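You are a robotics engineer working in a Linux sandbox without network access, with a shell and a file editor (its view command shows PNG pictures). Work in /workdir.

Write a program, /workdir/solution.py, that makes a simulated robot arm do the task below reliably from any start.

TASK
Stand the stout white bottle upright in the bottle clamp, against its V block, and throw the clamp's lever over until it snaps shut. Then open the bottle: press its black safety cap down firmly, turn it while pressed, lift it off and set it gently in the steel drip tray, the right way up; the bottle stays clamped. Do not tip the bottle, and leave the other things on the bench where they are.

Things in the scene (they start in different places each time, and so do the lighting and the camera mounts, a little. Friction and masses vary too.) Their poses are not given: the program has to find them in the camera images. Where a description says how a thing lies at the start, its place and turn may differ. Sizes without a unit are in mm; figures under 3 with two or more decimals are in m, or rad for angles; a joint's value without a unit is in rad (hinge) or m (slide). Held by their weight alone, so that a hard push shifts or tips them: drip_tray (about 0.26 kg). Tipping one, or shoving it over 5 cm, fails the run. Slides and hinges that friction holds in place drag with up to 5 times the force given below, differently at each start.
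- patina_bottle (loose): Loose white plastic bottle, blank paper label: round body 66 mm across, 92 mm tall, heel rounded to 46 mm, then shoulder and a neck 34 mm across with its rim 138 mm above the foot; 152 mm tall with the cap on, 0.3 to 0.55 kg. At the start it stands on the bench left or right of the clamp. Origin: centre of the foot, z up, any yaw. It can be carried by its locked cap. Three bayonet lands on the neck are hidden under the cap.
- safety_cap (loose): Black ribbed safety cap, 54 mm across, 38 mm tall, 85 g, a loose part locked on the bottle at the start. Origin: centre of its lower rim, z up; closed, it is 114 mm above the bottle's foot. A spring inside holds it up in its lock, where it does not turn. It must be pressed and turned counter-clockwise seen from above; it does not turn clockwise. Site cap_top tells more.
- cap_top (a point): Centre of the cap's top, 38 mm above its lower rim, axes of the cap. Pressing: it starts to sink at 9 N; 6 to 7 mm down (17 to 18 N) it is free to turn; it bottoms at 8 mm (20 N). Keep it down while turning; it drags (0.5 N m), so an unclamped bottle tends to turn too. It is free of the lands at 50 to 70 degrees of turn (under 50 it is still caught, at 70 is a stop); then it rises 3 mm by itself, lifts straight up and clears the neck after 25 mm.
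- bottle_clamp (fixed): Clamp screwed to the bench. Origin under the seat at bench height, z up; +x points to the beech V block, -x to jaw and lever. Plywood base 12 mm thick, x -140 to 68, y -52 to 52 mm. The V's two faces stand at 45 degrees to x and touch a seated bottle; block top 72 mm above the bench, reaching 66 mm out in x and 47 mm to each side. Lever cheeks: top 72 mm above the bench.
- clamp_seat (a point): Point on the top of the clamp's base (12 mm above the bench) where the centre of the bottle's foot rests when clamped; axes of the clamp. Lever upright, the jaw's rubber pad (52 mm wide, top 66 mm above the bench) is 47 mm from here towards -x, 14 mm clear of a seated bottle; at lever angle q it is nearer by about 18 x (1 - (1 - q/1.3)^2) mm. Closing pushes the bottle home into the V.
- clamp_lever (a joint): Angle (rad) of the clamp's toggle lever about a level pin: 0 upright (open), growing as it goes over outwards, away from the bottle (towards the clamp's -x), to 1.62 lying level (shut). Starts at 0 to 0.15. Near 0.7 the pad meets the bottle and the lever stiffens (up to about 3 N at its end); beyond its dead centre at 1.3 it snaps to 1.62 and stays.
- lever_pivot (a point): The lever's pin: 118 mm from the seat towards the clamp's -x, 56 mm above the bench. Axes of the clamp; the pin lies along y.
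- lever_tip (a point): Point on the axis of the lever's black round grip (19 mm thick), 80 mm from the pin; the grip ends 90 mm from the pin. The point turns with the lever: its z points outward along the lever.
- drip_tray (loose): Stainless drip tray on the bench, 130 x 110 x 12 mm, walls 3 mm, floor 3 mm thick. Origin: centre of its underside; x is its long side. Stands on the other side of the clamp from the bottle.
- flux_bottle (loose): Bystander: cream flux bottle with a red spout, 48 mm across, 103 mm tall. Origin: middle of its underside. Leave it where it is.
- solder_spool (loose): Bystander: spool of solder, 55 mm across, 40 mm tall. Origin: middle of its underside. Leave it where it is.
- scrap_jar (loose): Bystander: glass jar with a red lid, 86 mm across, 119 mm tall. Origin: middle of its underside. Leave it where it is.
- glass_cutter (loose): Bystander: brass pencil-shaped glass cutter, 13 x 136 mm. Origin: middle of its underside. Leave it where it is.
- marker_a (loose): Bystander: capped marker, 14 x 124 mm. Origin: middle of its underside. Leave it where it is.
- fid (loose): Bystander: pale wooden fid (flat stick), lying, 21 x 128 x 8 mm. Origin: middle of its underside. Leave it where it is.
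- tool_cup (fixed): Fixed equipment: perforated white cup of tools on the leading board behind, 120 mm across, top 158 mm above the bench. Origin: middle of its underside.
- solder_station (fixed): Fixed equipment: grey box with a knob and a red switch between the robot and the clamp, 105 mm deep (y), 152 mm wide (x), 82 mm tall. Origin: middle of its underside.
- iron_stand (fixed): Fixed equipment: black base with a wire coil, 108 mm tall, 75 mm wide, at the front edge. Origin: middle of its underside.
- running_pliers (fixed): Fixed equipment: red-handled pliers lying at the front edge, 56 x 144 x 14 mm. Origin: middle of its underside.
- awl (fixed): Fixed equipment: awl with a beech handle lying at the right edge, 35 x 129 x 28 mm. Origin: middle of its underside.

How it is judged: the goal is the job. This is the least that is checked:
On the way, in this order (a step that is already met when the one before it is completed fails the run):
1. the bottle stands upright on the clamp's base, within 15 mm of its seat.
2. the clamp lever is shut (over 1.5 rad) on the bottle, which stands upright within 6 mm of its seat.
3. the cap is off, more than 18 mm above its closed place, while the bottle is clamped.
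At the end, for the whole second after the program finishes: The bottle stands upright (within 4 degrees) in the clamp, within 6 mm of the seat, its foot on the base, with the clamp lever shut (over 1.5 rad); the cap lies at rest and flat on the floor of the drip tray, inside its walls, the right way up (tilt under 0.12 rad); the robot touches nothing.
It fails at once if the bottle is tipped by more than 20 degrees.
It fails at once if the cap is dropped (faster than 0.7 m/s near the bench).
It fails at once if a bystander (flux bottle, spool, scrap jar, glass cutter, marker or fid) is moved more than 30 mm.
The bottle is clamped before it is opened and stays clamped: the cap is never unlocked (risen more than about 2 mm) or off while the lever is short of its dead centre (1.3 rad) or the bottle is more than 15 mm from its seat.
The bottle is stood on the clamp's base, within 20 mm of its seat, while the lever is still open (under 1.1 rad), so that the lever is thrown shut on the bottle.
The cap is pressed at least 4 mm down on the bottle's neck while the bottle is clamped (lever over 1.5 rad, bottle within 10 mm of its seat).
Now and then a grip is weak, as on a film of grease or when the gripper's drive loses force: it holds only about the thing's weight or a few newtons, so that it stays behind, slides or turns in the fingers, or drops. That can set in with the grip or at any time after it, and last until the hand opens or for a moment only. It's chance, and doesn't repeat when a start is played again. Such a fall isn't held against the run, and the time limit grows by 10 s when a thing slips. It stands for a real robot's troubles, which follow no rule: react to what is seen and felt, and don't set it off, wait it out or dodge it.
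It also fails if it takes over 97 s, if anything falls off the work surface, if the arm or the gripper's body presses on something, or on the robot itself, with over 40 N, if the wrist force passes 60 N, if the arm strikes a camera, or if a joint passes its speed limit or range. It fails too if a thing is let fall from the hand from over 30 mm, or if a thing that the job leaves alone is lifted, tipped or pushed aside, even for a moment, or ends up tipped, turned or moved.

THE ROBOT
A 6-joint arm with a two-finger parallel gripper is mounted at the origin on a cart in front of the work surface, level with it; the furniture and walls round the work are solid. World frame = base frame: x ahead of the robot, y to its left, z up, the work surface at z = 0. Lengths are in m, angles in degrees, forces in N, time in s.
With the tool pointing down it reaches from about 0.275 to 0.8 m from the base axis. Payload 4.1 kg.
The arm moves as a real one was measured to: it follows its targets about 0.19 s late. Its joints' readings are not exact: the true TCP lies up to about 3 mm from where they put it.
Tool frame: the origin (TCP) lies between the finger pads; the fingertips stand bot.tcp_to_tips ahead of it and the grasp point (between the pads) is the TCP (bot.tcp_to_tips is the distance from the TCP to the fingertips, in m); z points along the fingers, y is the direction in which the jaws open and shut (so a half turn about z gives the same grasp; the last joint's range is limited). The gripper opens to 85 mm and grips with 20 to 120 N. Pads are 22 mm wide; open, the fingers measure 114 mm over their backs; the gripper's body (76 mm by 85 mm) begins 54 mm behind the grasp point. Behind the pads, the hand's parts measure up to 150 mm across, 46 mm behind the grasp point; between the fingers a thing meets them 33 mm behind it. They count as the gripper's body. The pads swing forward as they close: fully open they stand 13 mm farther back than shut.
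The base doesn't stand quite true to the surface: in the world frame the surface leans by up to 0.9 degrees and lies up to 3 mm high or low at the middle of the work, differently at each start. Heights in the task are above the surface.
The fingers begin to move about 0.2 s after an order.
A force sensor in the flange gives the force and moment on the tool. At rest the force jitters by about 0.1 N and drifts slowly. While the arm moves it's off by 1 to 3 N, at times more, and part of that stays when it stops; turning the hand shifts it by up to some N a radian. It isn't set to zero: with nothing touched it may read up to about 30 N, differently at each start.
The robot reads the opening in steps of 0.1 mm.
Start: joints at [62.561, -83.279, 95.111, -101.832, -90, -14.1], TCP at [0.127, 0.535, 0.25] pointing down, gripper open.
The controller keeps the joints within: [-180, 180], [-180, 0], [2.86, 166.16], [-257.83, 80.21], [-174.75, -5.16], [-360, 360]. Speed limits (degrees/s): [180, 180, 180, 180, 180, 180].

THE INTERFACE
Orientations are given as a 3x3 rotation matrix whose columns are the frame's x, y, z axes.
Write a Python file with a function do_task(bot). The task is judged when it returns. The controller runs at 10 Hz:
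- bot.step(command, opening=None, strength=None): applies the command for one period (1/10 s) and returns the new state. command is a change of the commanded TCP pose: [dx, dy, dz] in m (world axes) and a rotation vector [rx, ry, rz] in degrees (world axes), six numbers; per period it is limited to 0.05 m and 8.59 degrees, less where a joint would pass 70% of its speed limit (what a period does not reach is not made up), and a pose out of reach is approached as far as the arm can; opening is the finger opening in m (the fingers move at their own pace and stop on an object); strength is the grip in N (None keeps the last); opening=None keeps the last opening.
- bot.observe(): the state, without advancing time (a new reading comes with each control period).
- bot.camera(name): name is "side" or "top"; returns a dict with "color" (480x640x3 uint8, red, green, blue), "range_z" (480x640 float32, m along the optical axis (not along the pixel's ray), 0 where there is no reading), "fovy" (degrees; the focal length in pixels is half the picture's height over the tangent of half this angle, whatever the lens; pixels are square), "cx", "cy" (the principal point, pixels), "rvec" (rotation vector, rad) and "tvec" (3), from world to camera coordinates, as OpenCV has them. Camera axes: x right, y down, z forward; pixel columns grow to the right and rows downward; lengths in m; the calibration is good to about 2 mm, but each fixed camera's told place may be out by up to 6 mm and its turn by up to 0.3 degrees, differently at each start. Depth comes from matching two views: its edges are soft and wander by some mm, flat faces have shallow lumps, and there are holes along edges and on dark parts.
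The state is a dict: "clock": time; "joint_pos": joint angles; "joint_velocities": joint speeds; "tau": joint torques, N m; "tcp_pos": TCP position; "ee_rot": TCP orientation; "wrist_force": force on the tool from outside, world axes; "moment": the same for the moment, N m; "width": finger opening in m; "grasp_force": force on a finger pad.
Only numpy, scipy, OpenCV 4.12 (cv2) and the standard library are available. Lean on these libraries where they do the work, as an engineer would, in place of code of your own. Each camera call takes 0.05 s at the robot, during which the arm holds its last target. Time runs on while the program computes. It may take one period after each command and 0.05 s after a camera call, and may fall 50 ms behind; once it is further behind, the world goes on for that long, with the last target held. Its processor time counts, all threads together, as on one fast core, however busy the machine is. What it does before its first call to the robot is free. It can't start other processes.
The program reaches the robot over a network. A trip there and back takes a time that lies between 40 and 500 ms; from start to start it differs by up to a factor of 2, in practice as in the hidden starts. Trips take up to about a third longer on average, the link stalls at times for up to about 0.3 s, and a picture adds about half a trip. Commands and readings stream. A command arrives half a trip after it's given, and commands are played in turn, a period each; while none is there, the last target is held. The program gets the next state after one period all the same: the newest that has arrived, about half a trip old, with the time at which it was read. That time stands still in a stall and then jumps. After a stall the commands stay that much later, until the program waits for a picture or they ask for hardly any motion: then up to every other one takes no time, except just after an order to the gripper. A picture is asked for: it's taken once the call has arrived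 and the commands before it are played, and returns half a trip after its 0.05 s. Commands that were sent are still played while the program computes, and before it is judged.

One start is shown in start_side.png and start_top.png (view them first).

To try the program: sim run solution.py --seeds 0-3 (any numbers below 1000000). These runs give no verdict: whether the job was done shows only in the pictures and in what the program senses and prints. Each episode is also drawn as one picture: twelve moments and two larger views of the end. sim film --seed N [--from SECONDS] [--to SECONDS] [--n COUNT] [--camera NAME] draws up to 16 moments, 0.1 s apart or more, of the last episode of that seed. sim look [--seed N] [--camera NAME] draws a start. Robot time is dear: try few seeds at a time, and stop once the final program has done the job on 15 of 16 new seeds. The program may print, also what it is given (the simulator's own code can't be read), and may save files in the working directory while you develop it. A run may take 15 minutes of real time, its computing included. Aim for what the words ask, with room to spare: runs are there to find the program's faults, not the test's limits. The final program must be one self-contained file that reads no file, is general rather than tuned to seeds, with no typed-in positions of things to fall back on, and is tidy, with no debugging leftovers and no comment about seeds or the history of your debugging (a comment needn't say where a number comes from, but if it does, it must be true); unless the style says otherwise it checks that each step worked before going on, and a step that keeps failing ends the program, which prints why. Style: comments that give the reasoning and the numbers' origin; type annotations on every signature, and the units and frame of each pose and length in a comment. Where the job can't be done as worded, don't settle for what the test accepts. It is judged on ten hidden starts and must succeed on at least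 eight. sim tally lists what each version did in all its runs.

View /workdir/start_side.png

View /workdir/start_top.png

```bash
cd /workdir; ls -la; sim --help; sim run --help; sim look --help; sim film --help; nproc; python3 -c "import matplotlib; print('mpl')"
```

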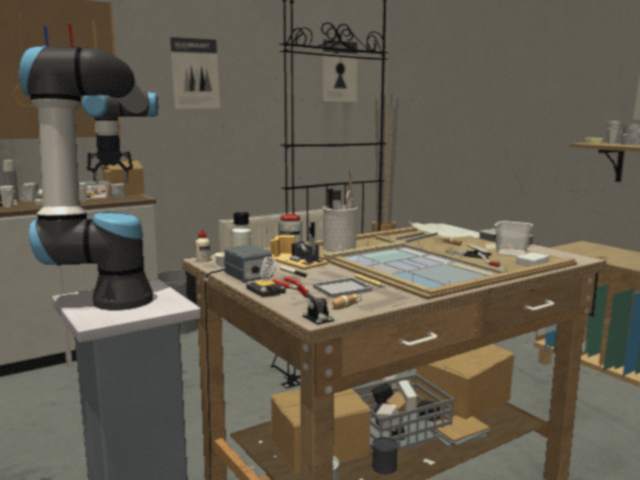

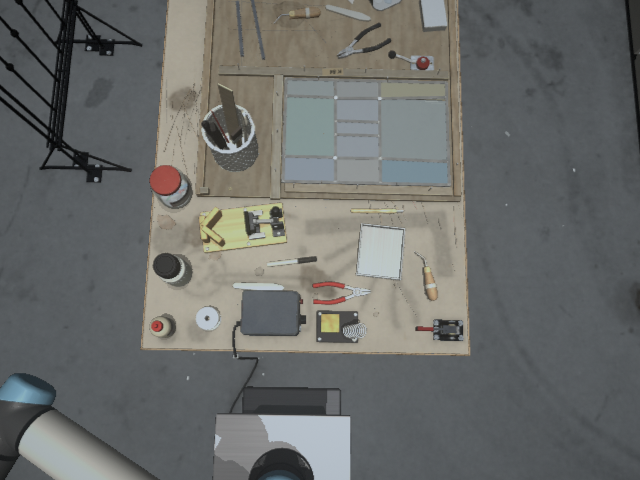

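```text
total 764
drwxr-xr-x  3 agent agent   4096 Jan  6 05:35 .
drwxr-xr-x 23 root  root    4096 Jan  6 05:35 ..
drwxr-xr-x  2 agent agent   4096 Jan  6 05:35 pics
-rw-r--r--  1 agent agent 427055 Jan  1  1970 start_side.png
-rw-r--r--  1 agent agent 338394 Jan  1  1970 start_top.png
usage: sim [-h] {run,look,film,tally} ...

positional arguments:
  {run,look,film,tally}

options:
  -h, --help            show this help message and exit
usage: sim run [-h] [--seeds SEEDS] [--film] program

positional arguments:
  program

options:
  -h, --help     show this help message and exit
  --seeds SEEDS
  --film
usage: sim look [-h] [--seed SEED] [--camera CAMERA]

options:
  -h, --help       show this help message and exit
  --seed SEED
  --camera CAMERA
usage: sim film [-h] [--seed SEED] [--from START] [--to STOP] [--n N]
                [--camera CAMERA]

options:
  -h, --help       show this help message and exit
  --seed SEED
  --from START
  --to STOP
  --n N
  --camera CAMERA
4
Traceback (most recent call last):
  File "<string>", line 1, in <module>
    import matplotlib; print('mpl')
    ^^^^^^^^^^^^^^^^^
ModuleNotFoundError: No module named 'matplotlib'
```

```bash
cd /workdir; mkdir -p data; for s in 1 2 3; do sim look --seed $s --camera top; done; ls pics
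cat > grab.py <<'E'
import numpy as np, pickle, time, os
def do_task(bot):
    d={'state':bot.observe(),'tips':bot.tcp_to_tips}
    print(d, [a for a in dir(bot) if not a.startswith('_')])
    d['top']=[];d['side']=[]
    for i in range(4):
        d['top'].append(bot.camera('top')); print(bot.observe()['clock'])
    for i in range(2): d['side'].append(bot.camera('side'))
    n=len(os.listdir('data'))
    pickle.dump(d,open('data/s%02d.pkl'%n,'wb'))
    print(n,{k:v for k,v in d['top'][0].items() if k not in('color','range_z')})
E
time sim run grab.py --seeds 0; ls data pics; sim tally
```

```text
picture: /workdir/pics/look_1.png
picture: /workdir/pics/look_2.png
picture: /workdir/pics/look_3.png
look_1.png
look_2.png
look_3.png
seed 0: ran (2.23 s)
  peaks (forces smoothed over 0.04 s; joint_speed as a share of its limit): {'wrist_N': 0.02, 'joint_speed': 0.0}
  printed:
    {'state': {'clock': 0.0, 'joint_pos': array([  62.56080328,  -83.27941552,   95.11213991, -101.83155975,
            -90.00021046,  -14.1023248 ]), 'joint_velocities': array([ 0.05028204, -0.03720516, -0.14917928, -0.03318498, -0.13729182,
            0.00886352]), 'tau': array([ 3.31125939e-02, -2.80567838e+01, -2.26300107e+01, -2.55982624e+00,
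           -2.47094117e-02,  1.89424389e-02]), 'tcp_pos': array([0.12687104, 0.53514191, 0.25029605]), 'ee_rot': array([[ 2.30675965e-01,  9.73030626e-01, -6.10675942e-06],
           [ 9.73030626e-01, -2.30675965e-01, -1.97326763e-05],
           [-2.06091810e-05, -1.39020977e-06, -1.00000000e+00]]), 'wrist_force': array([  5.51902313,  10.24968306, -17.14538915]), 'moment': array([ 0.26746943, -0.32930619, -0.10975941]), 'grasp_force': 0.0, 'width': 0.085386}, 'tips': 0.019} ['Unreachable', 'camera', 'observe', 'step', 'tcp_to_tips']
    0.1167
    0.2667
    0.45
    0.5917
    0 {'fovy': 45.49812156151681, 'cx': 315.72628573296186, 'cy': 239.65059451622565, 'rvec': array([ 2.11717822, -2.11297112,  0.20261991]), 'tvec': array([-0.04348734,  0.58677316,  1.31523993])}
1 run
data:
s00.pkl

pics:
look_1.png
look_2.png
look_3.png
version 1, grab.py: 1 runs, on seeds 0; peak wrist force 0 N, highest fall 0 mm, largest shift of a thing to be left alone 0 mm
The program as it stands hasn't run.

real	0m7.286s
user	0m0.026s
sys	0m0.008s
```

View /workdir/pics/look_1.png

View /workdir/pics/look_2.png

View /workdir/pics/look_3.png

```bash
cd /workdir; for s in 1 2 3 4 5 6 7 8 9 10 11; do sim run grab.py --seeds $s | head -1; done; ls data
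```

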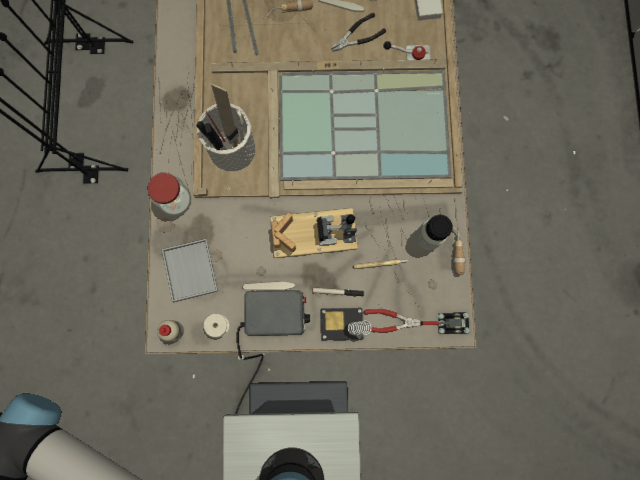

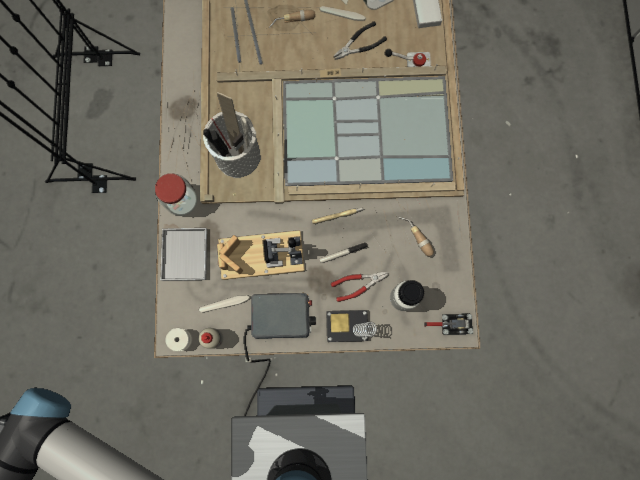

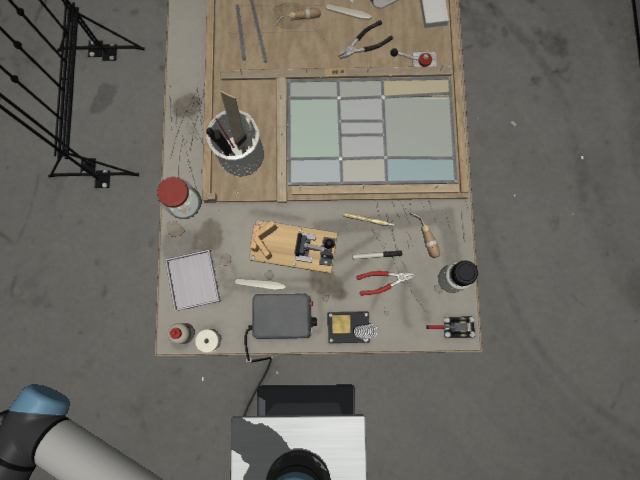

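```text
seed 1: ran (2.2 s)
seed 2: ran (2.28 s)
seed 3: ran (2.07 s)
seed 4: ran (2.25 s)
seed 5: ran (2.35 s)
seed 6: ran (2.2 s)
seed 7: ran (2.08 s)
seed 8: ran (2.4 s)
seed 9: ran (2.23 s)
seed 10: ran (2.23 s)
seed 11: ran (2.27 s)
s00.pkl
s01.pkl
s02.pkl
s03.pkl
s04.pkl
s05.pkl
s06.pkl
s07.pkl
s08.pkl
s09.pkl
s10.pkl
s11.pkl
```

```bash
cd /workdir; cat > view.py <<'E'
import numpy as np, cv2, pickle
def load(i): return pickle.load(open('data/s%02d.pkl'%i,'rb'))
def cloud(c,z=None):
    z=c['range_z'] if z is None else z
    f=240/np.tan(np.radians(c['fovy'])/2)
    v,u=np.mgrid[:480,:640]
    P=np.dstack([(u-c['cx'])/f*z,(v-c['cy'])/f*z,z])
    R=cv2.Rodrigues(c['rvec'])[0]
    W=(P-c['tvec'])@R
    W[z==0]=np.nan
    return W
if __name__=='__main__':
    ims=[]
    for i in range(12):
        d=load(i);c=d['top'][0]
        for n in('top','side'):
            k=d[n][0];print(i,n,(-cv2.Rodrigues(k['rvec'])[0].T@k['tvec']).round(3),round(k['fovy'],1),end=' ')
        print()
        ims.append(cv2.resize(c['color'][160:360,135:485,::-1],None,fx=1.8,fy=1.8,interpolation=cv2.INTER_CUBIC))
    cv2.imwrite('pics/all.png',np.vstack([np.hstack(ims[i:i+3]) for i in range(0,12,3)]))
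    d=load(1);c=d['top'][0];W=cloud(c)
    def col(h,lo,hi):
        m=cv2.applyColorMap(np.uint8(np.clip((np.nan_to_num(h)-lo)/(hi-lo),0,1)*255),cv2.COLORMAP_TURBO);m[np.isnan(h)]=0;return m
    o=[c['color'][...,::-1],col(W[...,2],-.01,.16),col(W[...,2],-.015,.025)]
    cv2.imwrite('pics/d.png',np.vstack([cv2.resize(a[190:350,135:485],None,fx=4,fy=4,interpolation=cv2.INTER_NEAREST) for a in o]))
    Z=np.array([k['range_z'] for k in d['top']])[:,200:340,150:470]
    print(np.median(Z.std(0)), np.median(np.array([k['color'] for k in d['top']]).astype(float).std(0)))
    c=d['side'][0];W=cloud(c)
    o=[c['color'][...,::-1],col(W[...,2],-.01,.16)]
    cv2.imwrite('pics/ds.png',np.vstack([cv2.resize(a[190:340,170:450],None,fx=5,fy=5,interpolation=cv2.INTER_NEAREST) for a in o]))
E
python3 view.py
```

View /workdir/pics/all.png

View /workdir/pics/d.png

View /workdir/pics/ds.png

```text
0 top [ 0.318 -0.051  1.404] 45.5 0 side [-0.439 -1.532  0.463] 43.6 
1 top [ 0.335 -0.049  1.4  ] 45.5 1 side [-0.416 -1.522  0.509] 43.6 
2 top [ 0.3   -0.072  1.425] 45.5 2 side [-0.418 -1.533  0.472] 43.6 
3 top [ 0.298 -0.064  1.415] 45.5 3 side [-0.447 -1.532  0.463] 43.6 
4 top [ 0.332 -0.048  1.399] 45.5 4 side [-0.428 -1.52   0.511] 43.6 
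5 top [ 0.294 -0.07   1.423] 45.5 5 side [-0.411 -1.539  0.461] 43.6 
6 top [ 0.317 -0.074  1.43 ] 45.5 6 side [-0.431 -1.534  0.505] 43.6 
7 top [ 0.309 -0.058  1.394] 45.5 7 side [-0.441 -1.552  0.442] 43.6 
8 top [ 0.3   -0.043  1.417] 45.5 8 side [-0.408 -1.519  0.496] 43.6 
9 top [ 0.306 -0.049  1.423] 45.5 9 side [-0.416 -1.545  0.496] 43.6 
10 top [ 0.321 -0.063  1.432] 45.5 10 side [-0.42  -1.51   0.475] 43.6 
11 top [ 0.287 -0.046  1.391] 45.5 11 side [-0.437 -1.528  0.476] 43.6 
0.0026423207 0.4330127018922193
```

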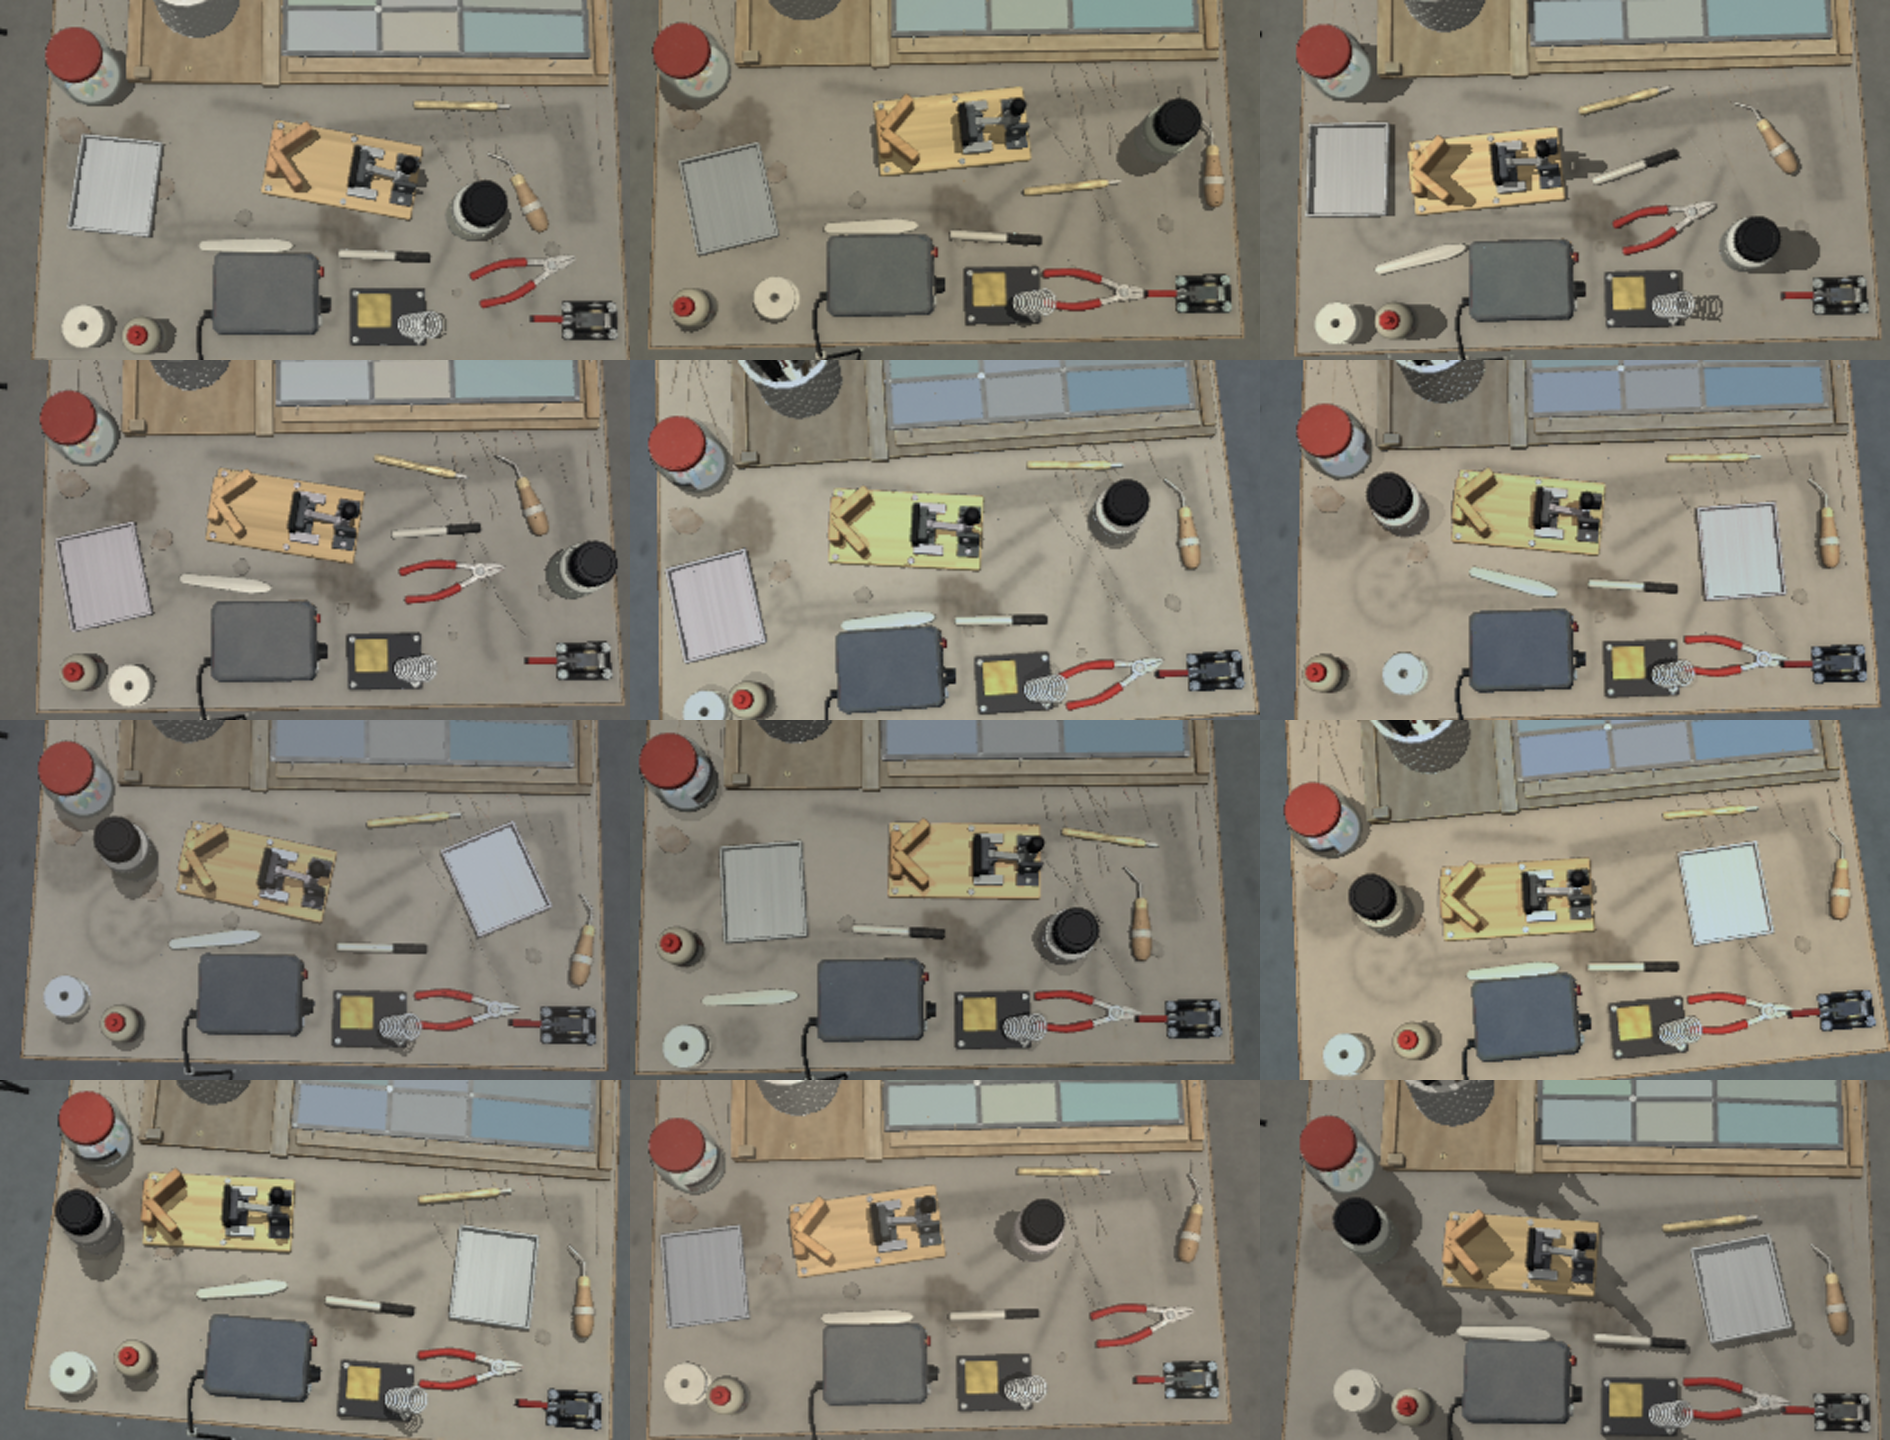

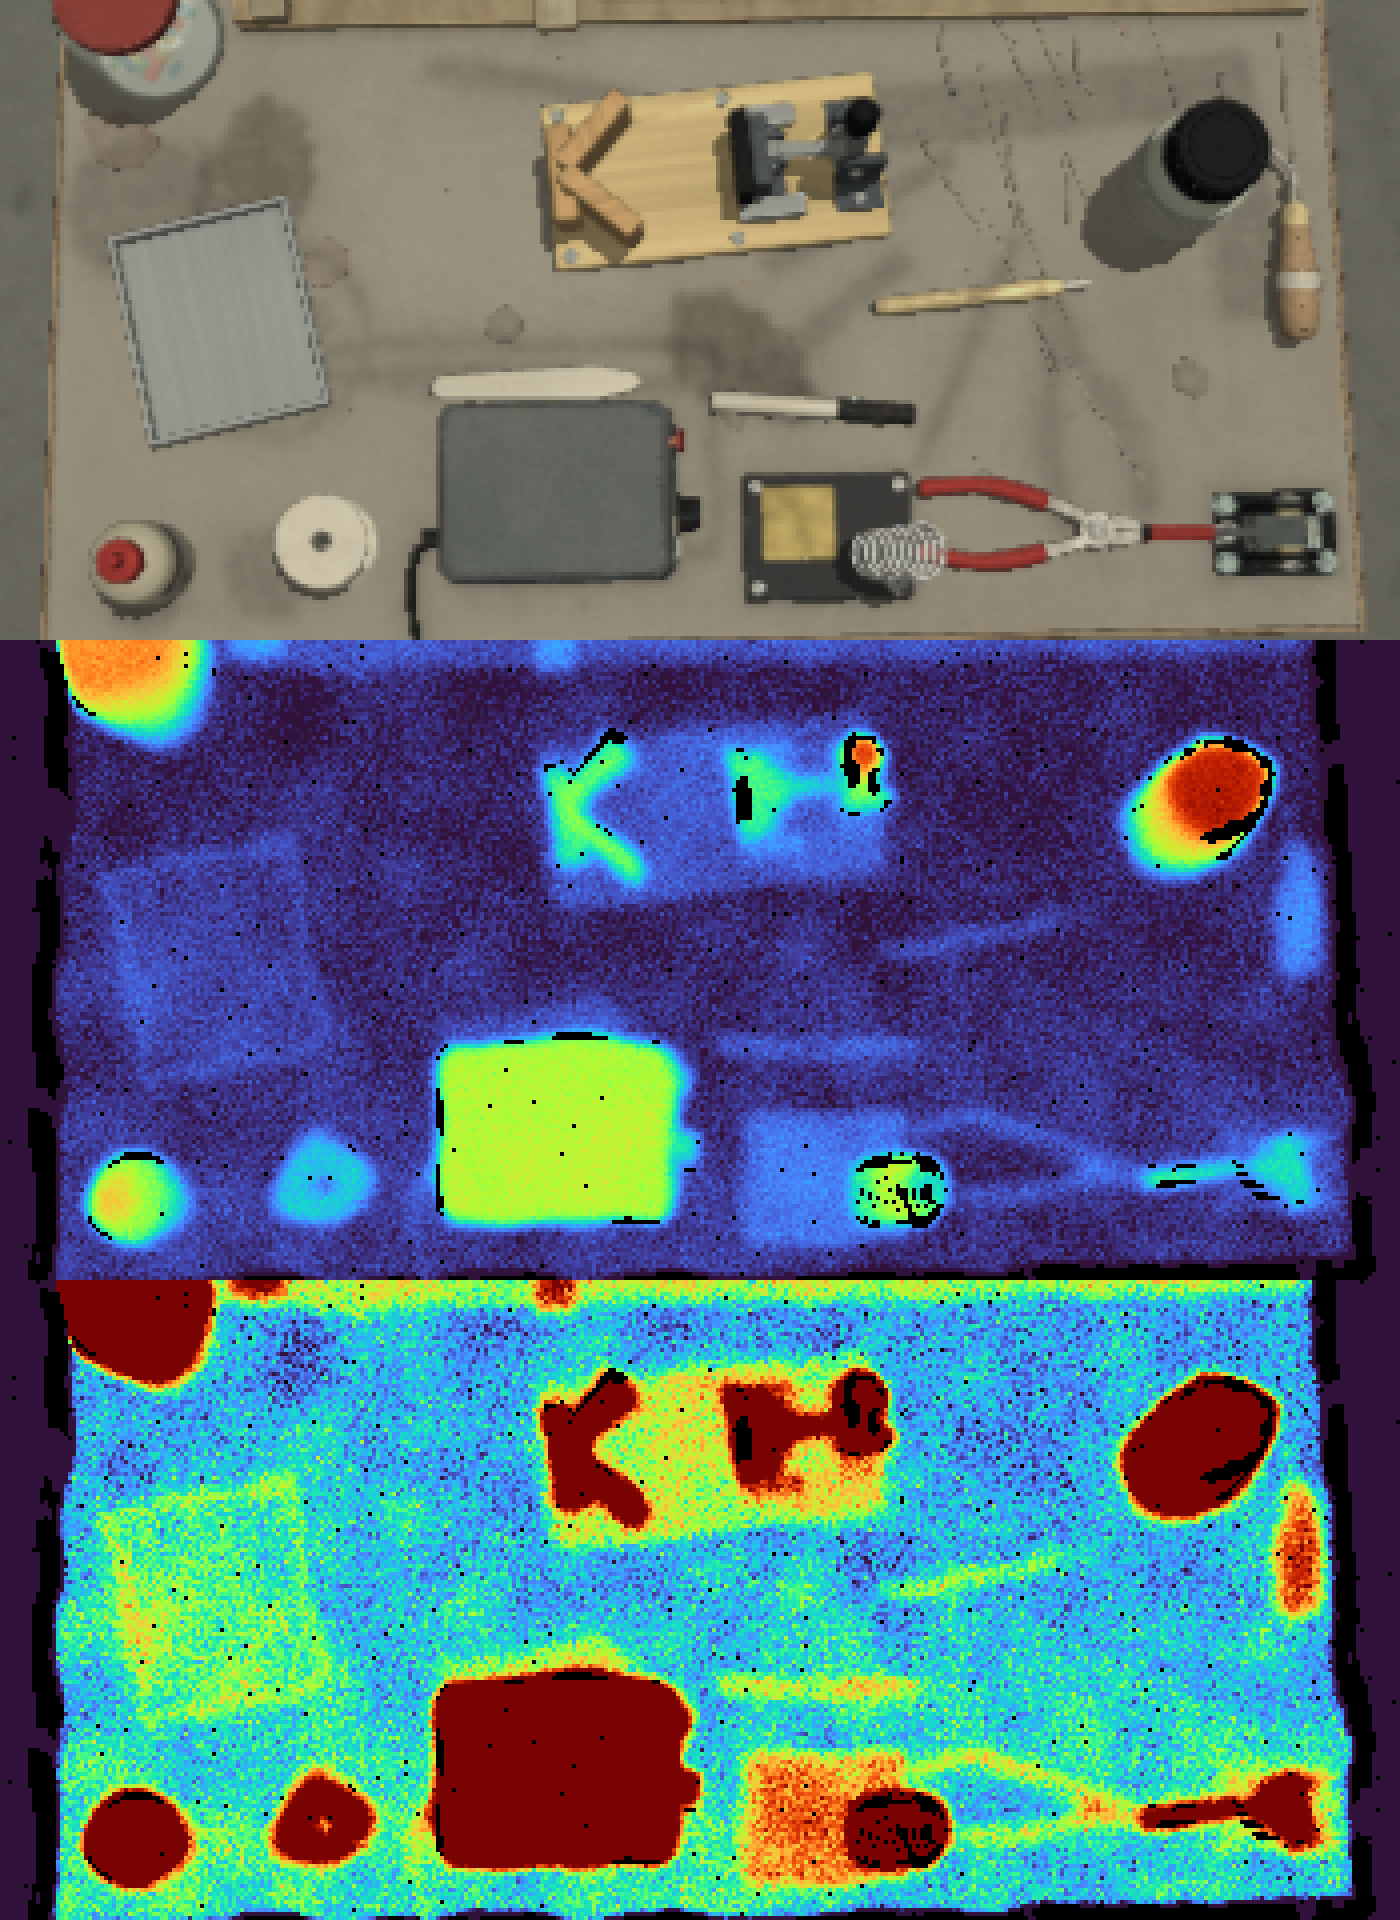

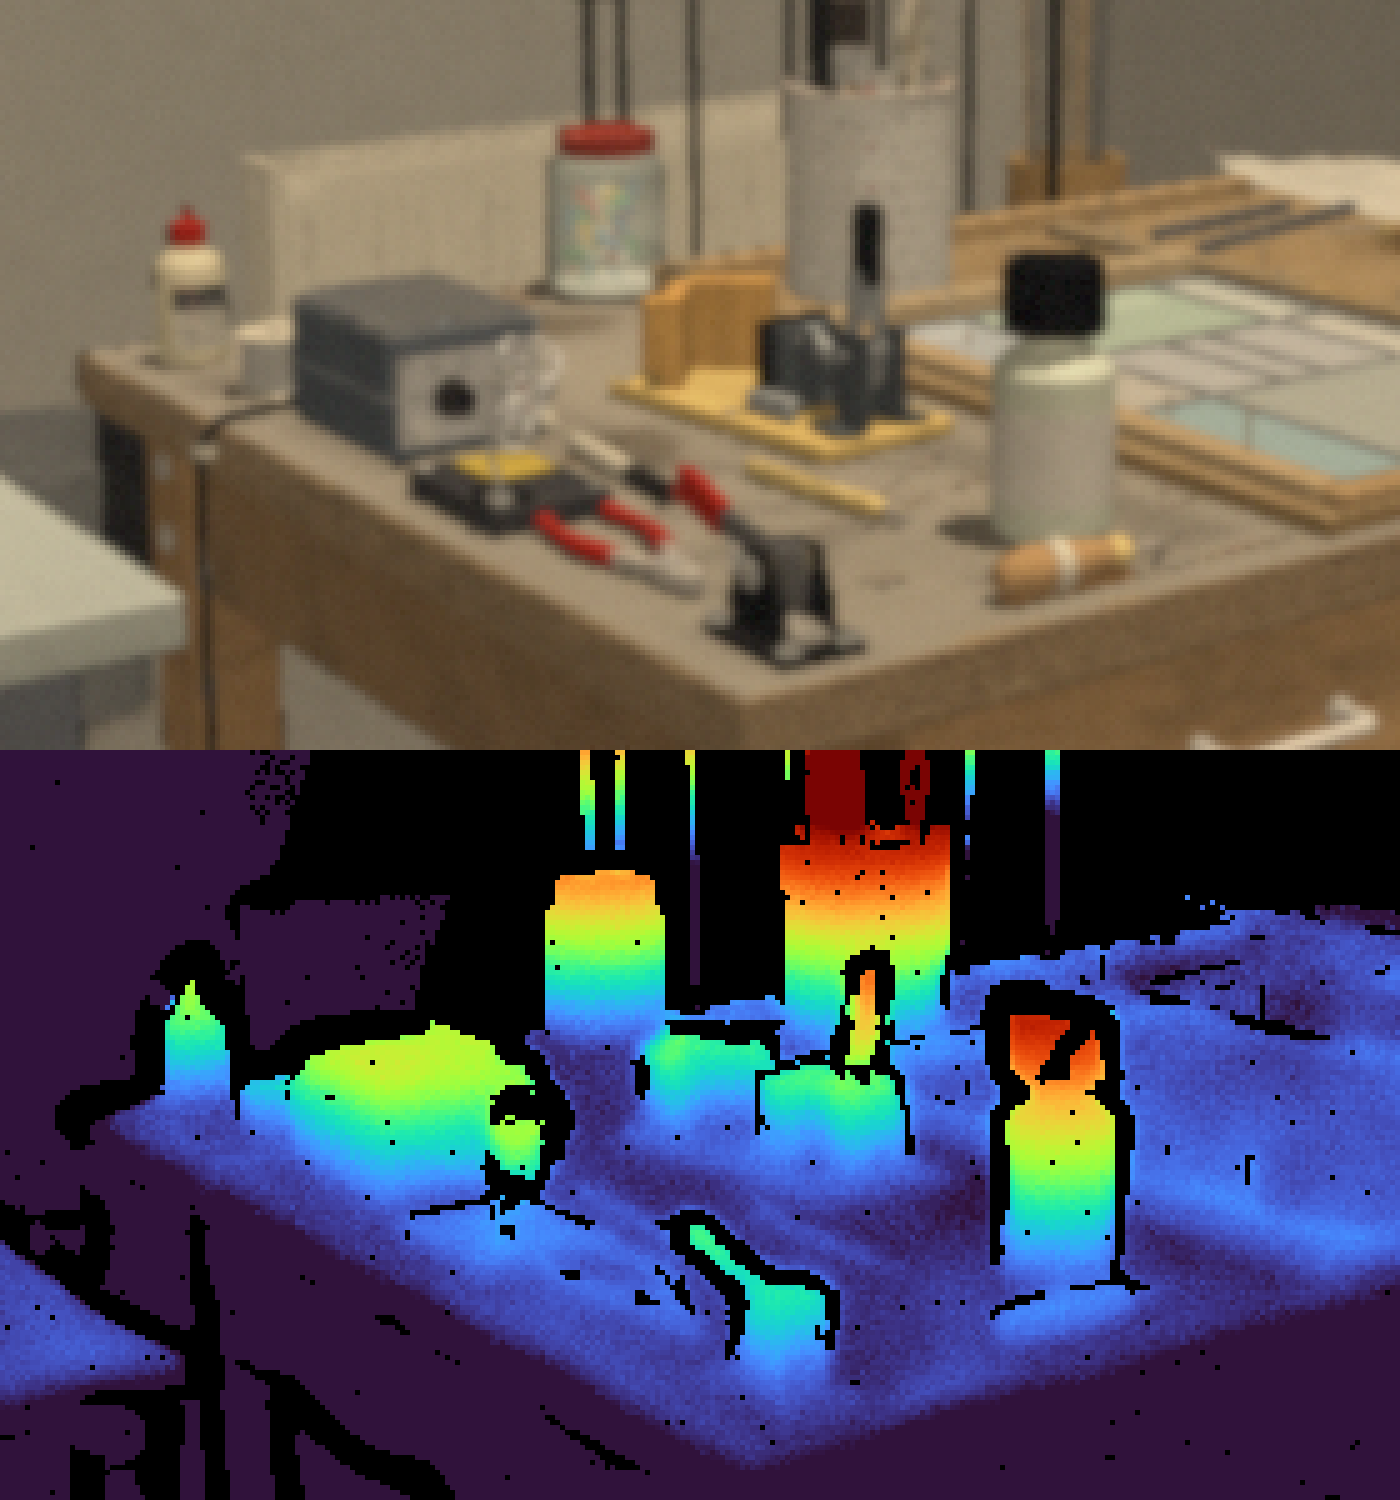

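```bash
cd /workdir; mkdir -p data2; cat > grab2.py <<'E'
import numpy as np, pickle, os
from scipy.spatial.transform import Rotation as Ro
def do_task(bot):
    s=bot.observe(); p=s['tcp_pos'].copy(); R=Ro.from_matrix(s['ee_rot']); log=[];shots=[]
    def go(q,yaw,n,op=None,tilt=0):
        nonlocal p,R
        T=Ro.from_euler('y',tilt,degrees=True)*Ro.from_euler('z',yaw,degrees=True)*Ro.from_euler('x',180,degrees=True)
        rv=(T*R.inv()).as_rotvec(degrees=True); d=np.array(q)-p
        t=np.linspace(0,1,n+1); w=np.diff(t*t*(3-2*t))
        for k in list(w)+[0]*10:
            p=p+d*k; log.append((p.copy(),bot.step(np.r_[d*k,rv*k],opening=op)))
        R=T
        shots.append((bot.camera('top'),bot.camera('side'),bot.observe()))
    go([.48,.25,.25],90,20)
    go([.54,.05,.22],0,15,0)
    go([.48,-.3,.22],0,15,.054)
    go([.50,-.2,.22],0,15,0,35)
    pickle.dump((log,shots),open('data2/s%02d.pkl'%len(os.listdir('data2')),'wb'))
E
sim run grab2.py --seeds 0; python3 - <<'E'
import pickle,numpy as np,cv2
np.set_printoptions(precision=3,suppress=True,linewidth=200)
log,sh=pickle.load(open('data2/s00.pkl','rb'))
for p,s in log[:82]: print(round(s['clock'],2),(s['tcp_pos']-p)*1e3,s['wrist_force'],s['moment'],round(s['width'],4),round(s['grasp_force'],1))
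for a in sh: print(a[2]['joint_pos'])
cv2.imwrite('pics/a.png',np.vstack([np.hstack([cv2.resize(a[0]['color'][130:400,80:530,::-1],None,fx=2,fy=2),cv2.resize(a[1]['color'][60:330,130:430,::-1],None,fx=2,fy=2)]) for a in sh]))
E
```

View /workdir/pics/a.png

```text
seed 0: ran (13.03 s)
  peaks (forces smoothed over 0.04 s; joint_speed as a share of its limit): {'wrist_N': 0.9, 'joint_speed': 0.35}
seed 0 drawn, picture: /workdir/pics/film_13_0.png
1 run
0.07 [-2.568  2.073 -0.009] [  5.527  10.377 -17.271] [ 0.267 -0.338 -0.11 ] 0.0854 0.0
0.17 [-9.378  7.591  0.02 ] [  5.023  10.839 -16.859] [ 0.284 -0.305 -0.103] 0.0854 0.0
0.27 [-18.745  15.148   0.026] [  4.738  10.311 -17.448] [ 0.308 -0.276 -0.1  ] 0.0854 0.0
0.37 [-28.296  22.907   0.009] [  4.033  11.657 -16.899] [ 0.32  -0.243 -0.103] 0.0854 0.0
0.47 [-37.958  30.826   0.059] [  4.847  10.781 -18.168] [ 0.345 -0.256 -0.112] 0.0854 0.0
0.57 [-48.768  39.704   0.081] [  4.417  11.84  -18.745] [ 0.35  -0.237 -0.113] 0.0854 0.0
0.67 [-56.776  46.446   0.126] [  4.076  11.463 -16.954] [ 0.33  -0.255 -0.12 ] 0.0854 0.0
0.78 [-61.291  50.427   0.147] [  2.9    11.344 -16.6  ] [ 0.333 -0.243 -0.109] 0.0854 0.0
0.87 [-67.572  55.766   0.166] [  4.058  10.222 -17.967] [ 0.312 -0.266 -0.112] 0.0854 0.0
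0.97 [-70.665  58.541   0.161] [  3.368  10.26  -18.343] [ 0.324 -0.292 -0.116] 0.0854 0.0
1.07 [-72.311  60.093   0.154] [  4.166  12.01  -17.231] [ 0.306 -0.294 -0.108] 0.0854 0.0
1.17 [-72.492  60.425   0.18 ] [  4.643  10.798 -17.861] [ 0.322 -0.273 -0.099] 0.0854 0.0
1.27 [-71.252  59.486   0.128] [  3.889  11.013 -17.315] [ 0.297 -0.289 -0.113] 0.0854 0.0
1.37 [-68.55   57.317   0.118] [  3.973  12.78  -18.282] [ 0.315 -0.31  -0.113] 0.0854 0.0
1.47 [-64.373  53.875   0.055] [  4.355  10.647 -17.58 ] [ 0.288 -0.31  -0.114] 0.0854 0.0
1.57 [-58.735  49.18    0.117] [  3.32   10.806 -17.467] [ 0.302 -0.311 -0.102] 0.0854 0.0
1.67 [-51.602  43.201   0.103] [  4.56   10.488 -17.479] [ 0.309 -0.312 -0.11 ] 0.0854 0.0
1.77 [-41.415  34.675   0.109] [  3.924  11.491 -17.752] [ 0.282 -0.34  -0.103] 0.0854 0.0
1.87 [-32.867  27.491   0.073] [  4.584  10.637 -17.579] [ 0.289 -0.345 -0.116] 0.0854 0.0
1.97 [-21.225  17.801   0.041] [  5.035  10.192 -17.613] [ 0.284 -0.364 -0.106] 0.0854 0.0
2.08 [-10.16    8.556  -0.012] [  3.999  10.152 -17.793] [ 0.271 -0.353 -0.111] 0.0854 0.0
2.17 [-4.219  3.572 -0.003] [  3.698  10.718 -17.759] [ 0.288 -0.351 -0.117] 0.0854 0.0
2.27 [-1.576  1.335 -0.031] [  3.289  11.113 -17.276] [ 0.319 -0.287 -0.096] 0.0854 0.0
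2.37 [-0.625  0.53  -0.023] [  3.163  10.876 -17.989] [ 0.324 -0.287 -0.108] 0.0854 0.0
2.48 [-0.208  0.175 -0.009] [  3.319  10.819 -17.933] [ 0.343 -0.284 -0.106] 0.0854 0.0
2.57 [-0.085  0.075 -0.003] [  3.525  10.674 -17.692] [ 0.322 -0.276 -0.114] 0.0854 0.0
2.67 [-0.02   0.022  0.011] [  3.542  10.932 -17.816] [ 0.331 -0.279 -0.111] 0.0854 0.0
2.77 [-0.005  0.006  0.009] [  3.635  11.056 -17.831] [ 0.338 -0.284 -0.099] 0.0854 0.0
2.87 [-0.01   0.012 -0.003] [  3.349  10.784 -17.695] [ 0.33  -0.289 -0.109] 0.0854 0.0
2.97 [ 0.007 -0.     0.016] [  3.441  10.881 -17.528] [ 0.326 -0.299 -0.101] 0.0854 0.0
3.39 [-0.77   2.561  0.405] [  3.699  10.841 -17.676] [ 0.324 -0.29  -0.1  ] 0.0854 0.0
3.49 [-2.789  9.319  1.407] [  3.268  11.435 -17.548] [ 0.381 -0.266 -0.117] 0.0854 0.0
3.6 [-5.324 17.827  2.698] [  3.241  11.294 -18.263] [ 0.379 -0.277 -0.102] 0.0809 0.0
3.69 [-8.019 26.907  4.055] [  3.847  11.03  -17.356] [ 0.399 -0.276 -0.107] 0.0686 0.0
3.8 [-9.996 33.644  5.023] [  4.903  10.661 -16.727] [ 0.349 -0.286 -0.121] 0.0528 0.0
3.9 [-11.806  40.067   6.023] [  5.345  10.69  -18.266] [ 0.356 -0.299 -0.117] 0.0375 0.0
3.99 [-13.54   46.178   6.947] [  5.28   12.075 -16.311] [ 0.331 -0.311 -0.107] 0.0229 0.0
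4.09 [-14.345  49.177   7.388] [  6.639  10.332 -17.091] [ 0.309 -0.336 -0.119] 0.0072 0.0
4.2 [-14.1    48.683   7.313] [  8.065   9.33  -16.25 ] [ 0.235 -0.347 -0.123] 0.0 0.0
4.3 [-13.775  47.857   7.206] [  8.465   9.103 -17.276] [ 0.184 -0.359 -0.123] 0.0 0.0
4.39 [-13.491  46.844   7.028] [  7.61    9.854 -17.615] [ 0.151 -0.342 -0.112] 0.0 0.0
4.49 [-12.188  42.366   6.347] [  9.343   8.773 -17.734] [ 0.115 -0.355 -0.105] 0.0 0.0
4.59 [-10.345  36.033   5.388] [  9.768   7.29  -18.167] [ 0.079 -0.333 -0.092] 0.0 0.0
4.69 [-7.989 27.845  4.148] [  9.187   5.658 -16.8  ] [ 0.05  -0.347 -0.09 ] 0.0 0.0
4.8 [-4.833 16.939  2.515] [  9.349   5.791 -17.961] [ 0.021 -0.322 -0.075] 0.0 0.0
4.89 [-2.492  8.768  1.281] [ 10.1     5.685 -17.295] [ 0.006 -0.31  -0.089] 0.0 0.0
5.0 [-0.941  3.286  0.459] [  9.859   5.087 -17.496] [-0.005 -0.301 -0.071] 0.0 0.0
5.09 [-0.379  1.321  0.172] [  9.74    5.488 -17.543] [ 0.025 -0.302 -0.095] 0.0 0.0
5.19 [-0.139  0.47   0.063] [  9.374   4.874 -17.028] [ 0.04  -0.295 -0.08 ] 0.0 0.0
5.29 [-0.055  0.169  0.006] [  9.525   5.215 -16.944] [ 0.031 -0.292 -0.073] 0.0 0.0
5.39 [-0.019  0.065  0.009] [  9.493   5.476 -17.138] [ 0.033 -0.287 -0.078] 0.0 0.0
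5.49 [-0.003  0.027  0.016] [  9.782   5.273 -16.982] [ 0.036 -0.285 -0.077] 0.0 0.0
5.59 [-0.009  0.009 -0.002] [  9.294   5.392 -17.223] [ 0.038 -0.288 -0.064] 0.0 0.0
5.69 [-0.001  0.014  0.009] [  9.517   5.3   -17.143] [ 0.046 -0.296 -0.075] 0.0 0.0
5.79 [0.009 0.022 0.024] [  9.688   5.145 -16.927] [ 0.031 -0.289 -0.073] 0.0 0.0
6.19 [ 0.76   4.464 -0.003] [  9.559   5.325 -17.459] [ 0.044 -0.278 -0.088] 0.0 0.0
6.29 [ 2.79  16.294  0.012] [  9.497   5.45  -17.16 ] [ 0.078 -0.307 -0.072] 0.0 0.0
6.39 [ 5.449 31.746  0.009] [ 10.194   5.873 -17.288] [ 0.116 -0.323 -0.073] 0.0036 0.0
6.49 [ 8.123 47.048 -0.039] [  9.323   6.399 -17.889] [ 0.141 -0.31  -0.068] 0.0184 0.0
6.59 [10.646 60.312  0.027] [  9.766   5.975 -17.79 ] [ 0.124 -0.314 -0.084] 0.0333 0.0
6.69 [12.858 71.825  0.048] [ 11.949   6.491 -16.959] [ 0.142 -0.326 -0.076] 0.0481 0.0
6.79 [14.627 80.461  0.053] [  9.78    5.694 -17.633] [ 0.121 -0.311 -0.066] 0.054 0.0
6.9 [15.407 83.011  0.08 ] [  9.426   5.609 -14.996] [ 0.092 -0.313 -0.074] 0.054 0.0
6.99 [16.371 87.499  0.057] [ 10.506   5.536 -17.131] [ 0.067 -0.316 -0.081] 0.054 0.0
7.09 [16.278 86.133  0.052] [  9.238   6.426 -16.535] [ 0.061 -0.295 -0.079] 0.054 0.0
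7.19 [15.534 81.561  0.03 ] [  9.961   6.187 -16.536] [ 0.047 -0.309 -0.075] 0.054 0.0
7.29 [14.116 73.75   0.07 ] [  8.95    4.823 -17.986] [-0.016 -0.291 -0.071] 0.054 0.0
7.4 [11.619 60.351  0.077] [  9.759   5.473 -16.186] [-0.002 -0.304 -0.084] 0.054 0.0
7.49 [ 9.339 48.512  0.075] [  9.652   5.983 -16.141] [-0.001 -0.291 -0.073] 0.054 0.0
7.59 [ 6.036 31.025  0.043] [ 10.008   5.115 -17.874] [-0.053 -0.307 -0.072] 0.054 0.0
7.69 [ 3.015 15.235  0.001] [  9.571   5.276 -17.087] [-0.063 -0.298 -0.073] 0.054 0.0
7.79 [ 1.224  6.193 -0.022] [ 10.129   5.663 -17.455] [-0.03  -0.299 -0.07 ] 0.054 0.0
7.89 [ 0.441  2.27  -0.036] [ 10.45    5.57  -17.008] [ 0.002 -0.308 -0.078] 0.054 0.0
7.99 [ 0.15   0.821 -0.029] [  9.889   5.184 -17.41 ] [ 0.024 -0.306 -0.084] 0.054 0.0
8.09 [0.051 0.294 0.002] [ 10.254   5.947 -17.143] [ 0.045 -0.315 -0.083] 0.054 0.0
8.2 [0.021 0.102 0.008] [ 10.356   5.698 -17.277] [ 0.037 -0.322 -0.075] 0.054 0.0
8.29 [0.01  0.057 0.005] [ 10.225   5.808 -17.291] [ 0.05  -0.316 -0.08 ] 0.054 0.0
8.4 [0.009 0.02  0.008] [ 10.188   5.525 -17.211] [ 0.048 -0.32  -0.077] 0.054 0.0
8.49 [0.004 0.025 0.012] [ 10.38    5.615 -17.303] [ 0.05  -0.322 -0.083] 0.054 0.0
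8.59 [0.008 0.012 0.021] [ 10.196   5.73  -17.133] [ 0.044 -0.309 -0.077] 0.054 0.0
9.0 [-0.26  -1.269  0.014] [ 10.156   5.709 -17.197] [ 0.055 -0.312 -0.079] 0.054 0.0
9.1 [-0.949 -4.626  0.   ] [  9.906   5.643 -17.201] [ 0.036 -0.311 -0.088] 0.054 0.0
[  13.178  -84.471   96.489 -102.017  -89.999  -76.822]
[  -9.014  -83.32    99.724 -106.407  -90.001   -9.87 ]
[ -45.698  -80.122   96.007 -105.887  -90.     -46.555]
[ -28.634  -63.368   72.489  -67.549 -105.954  -24.953]
```

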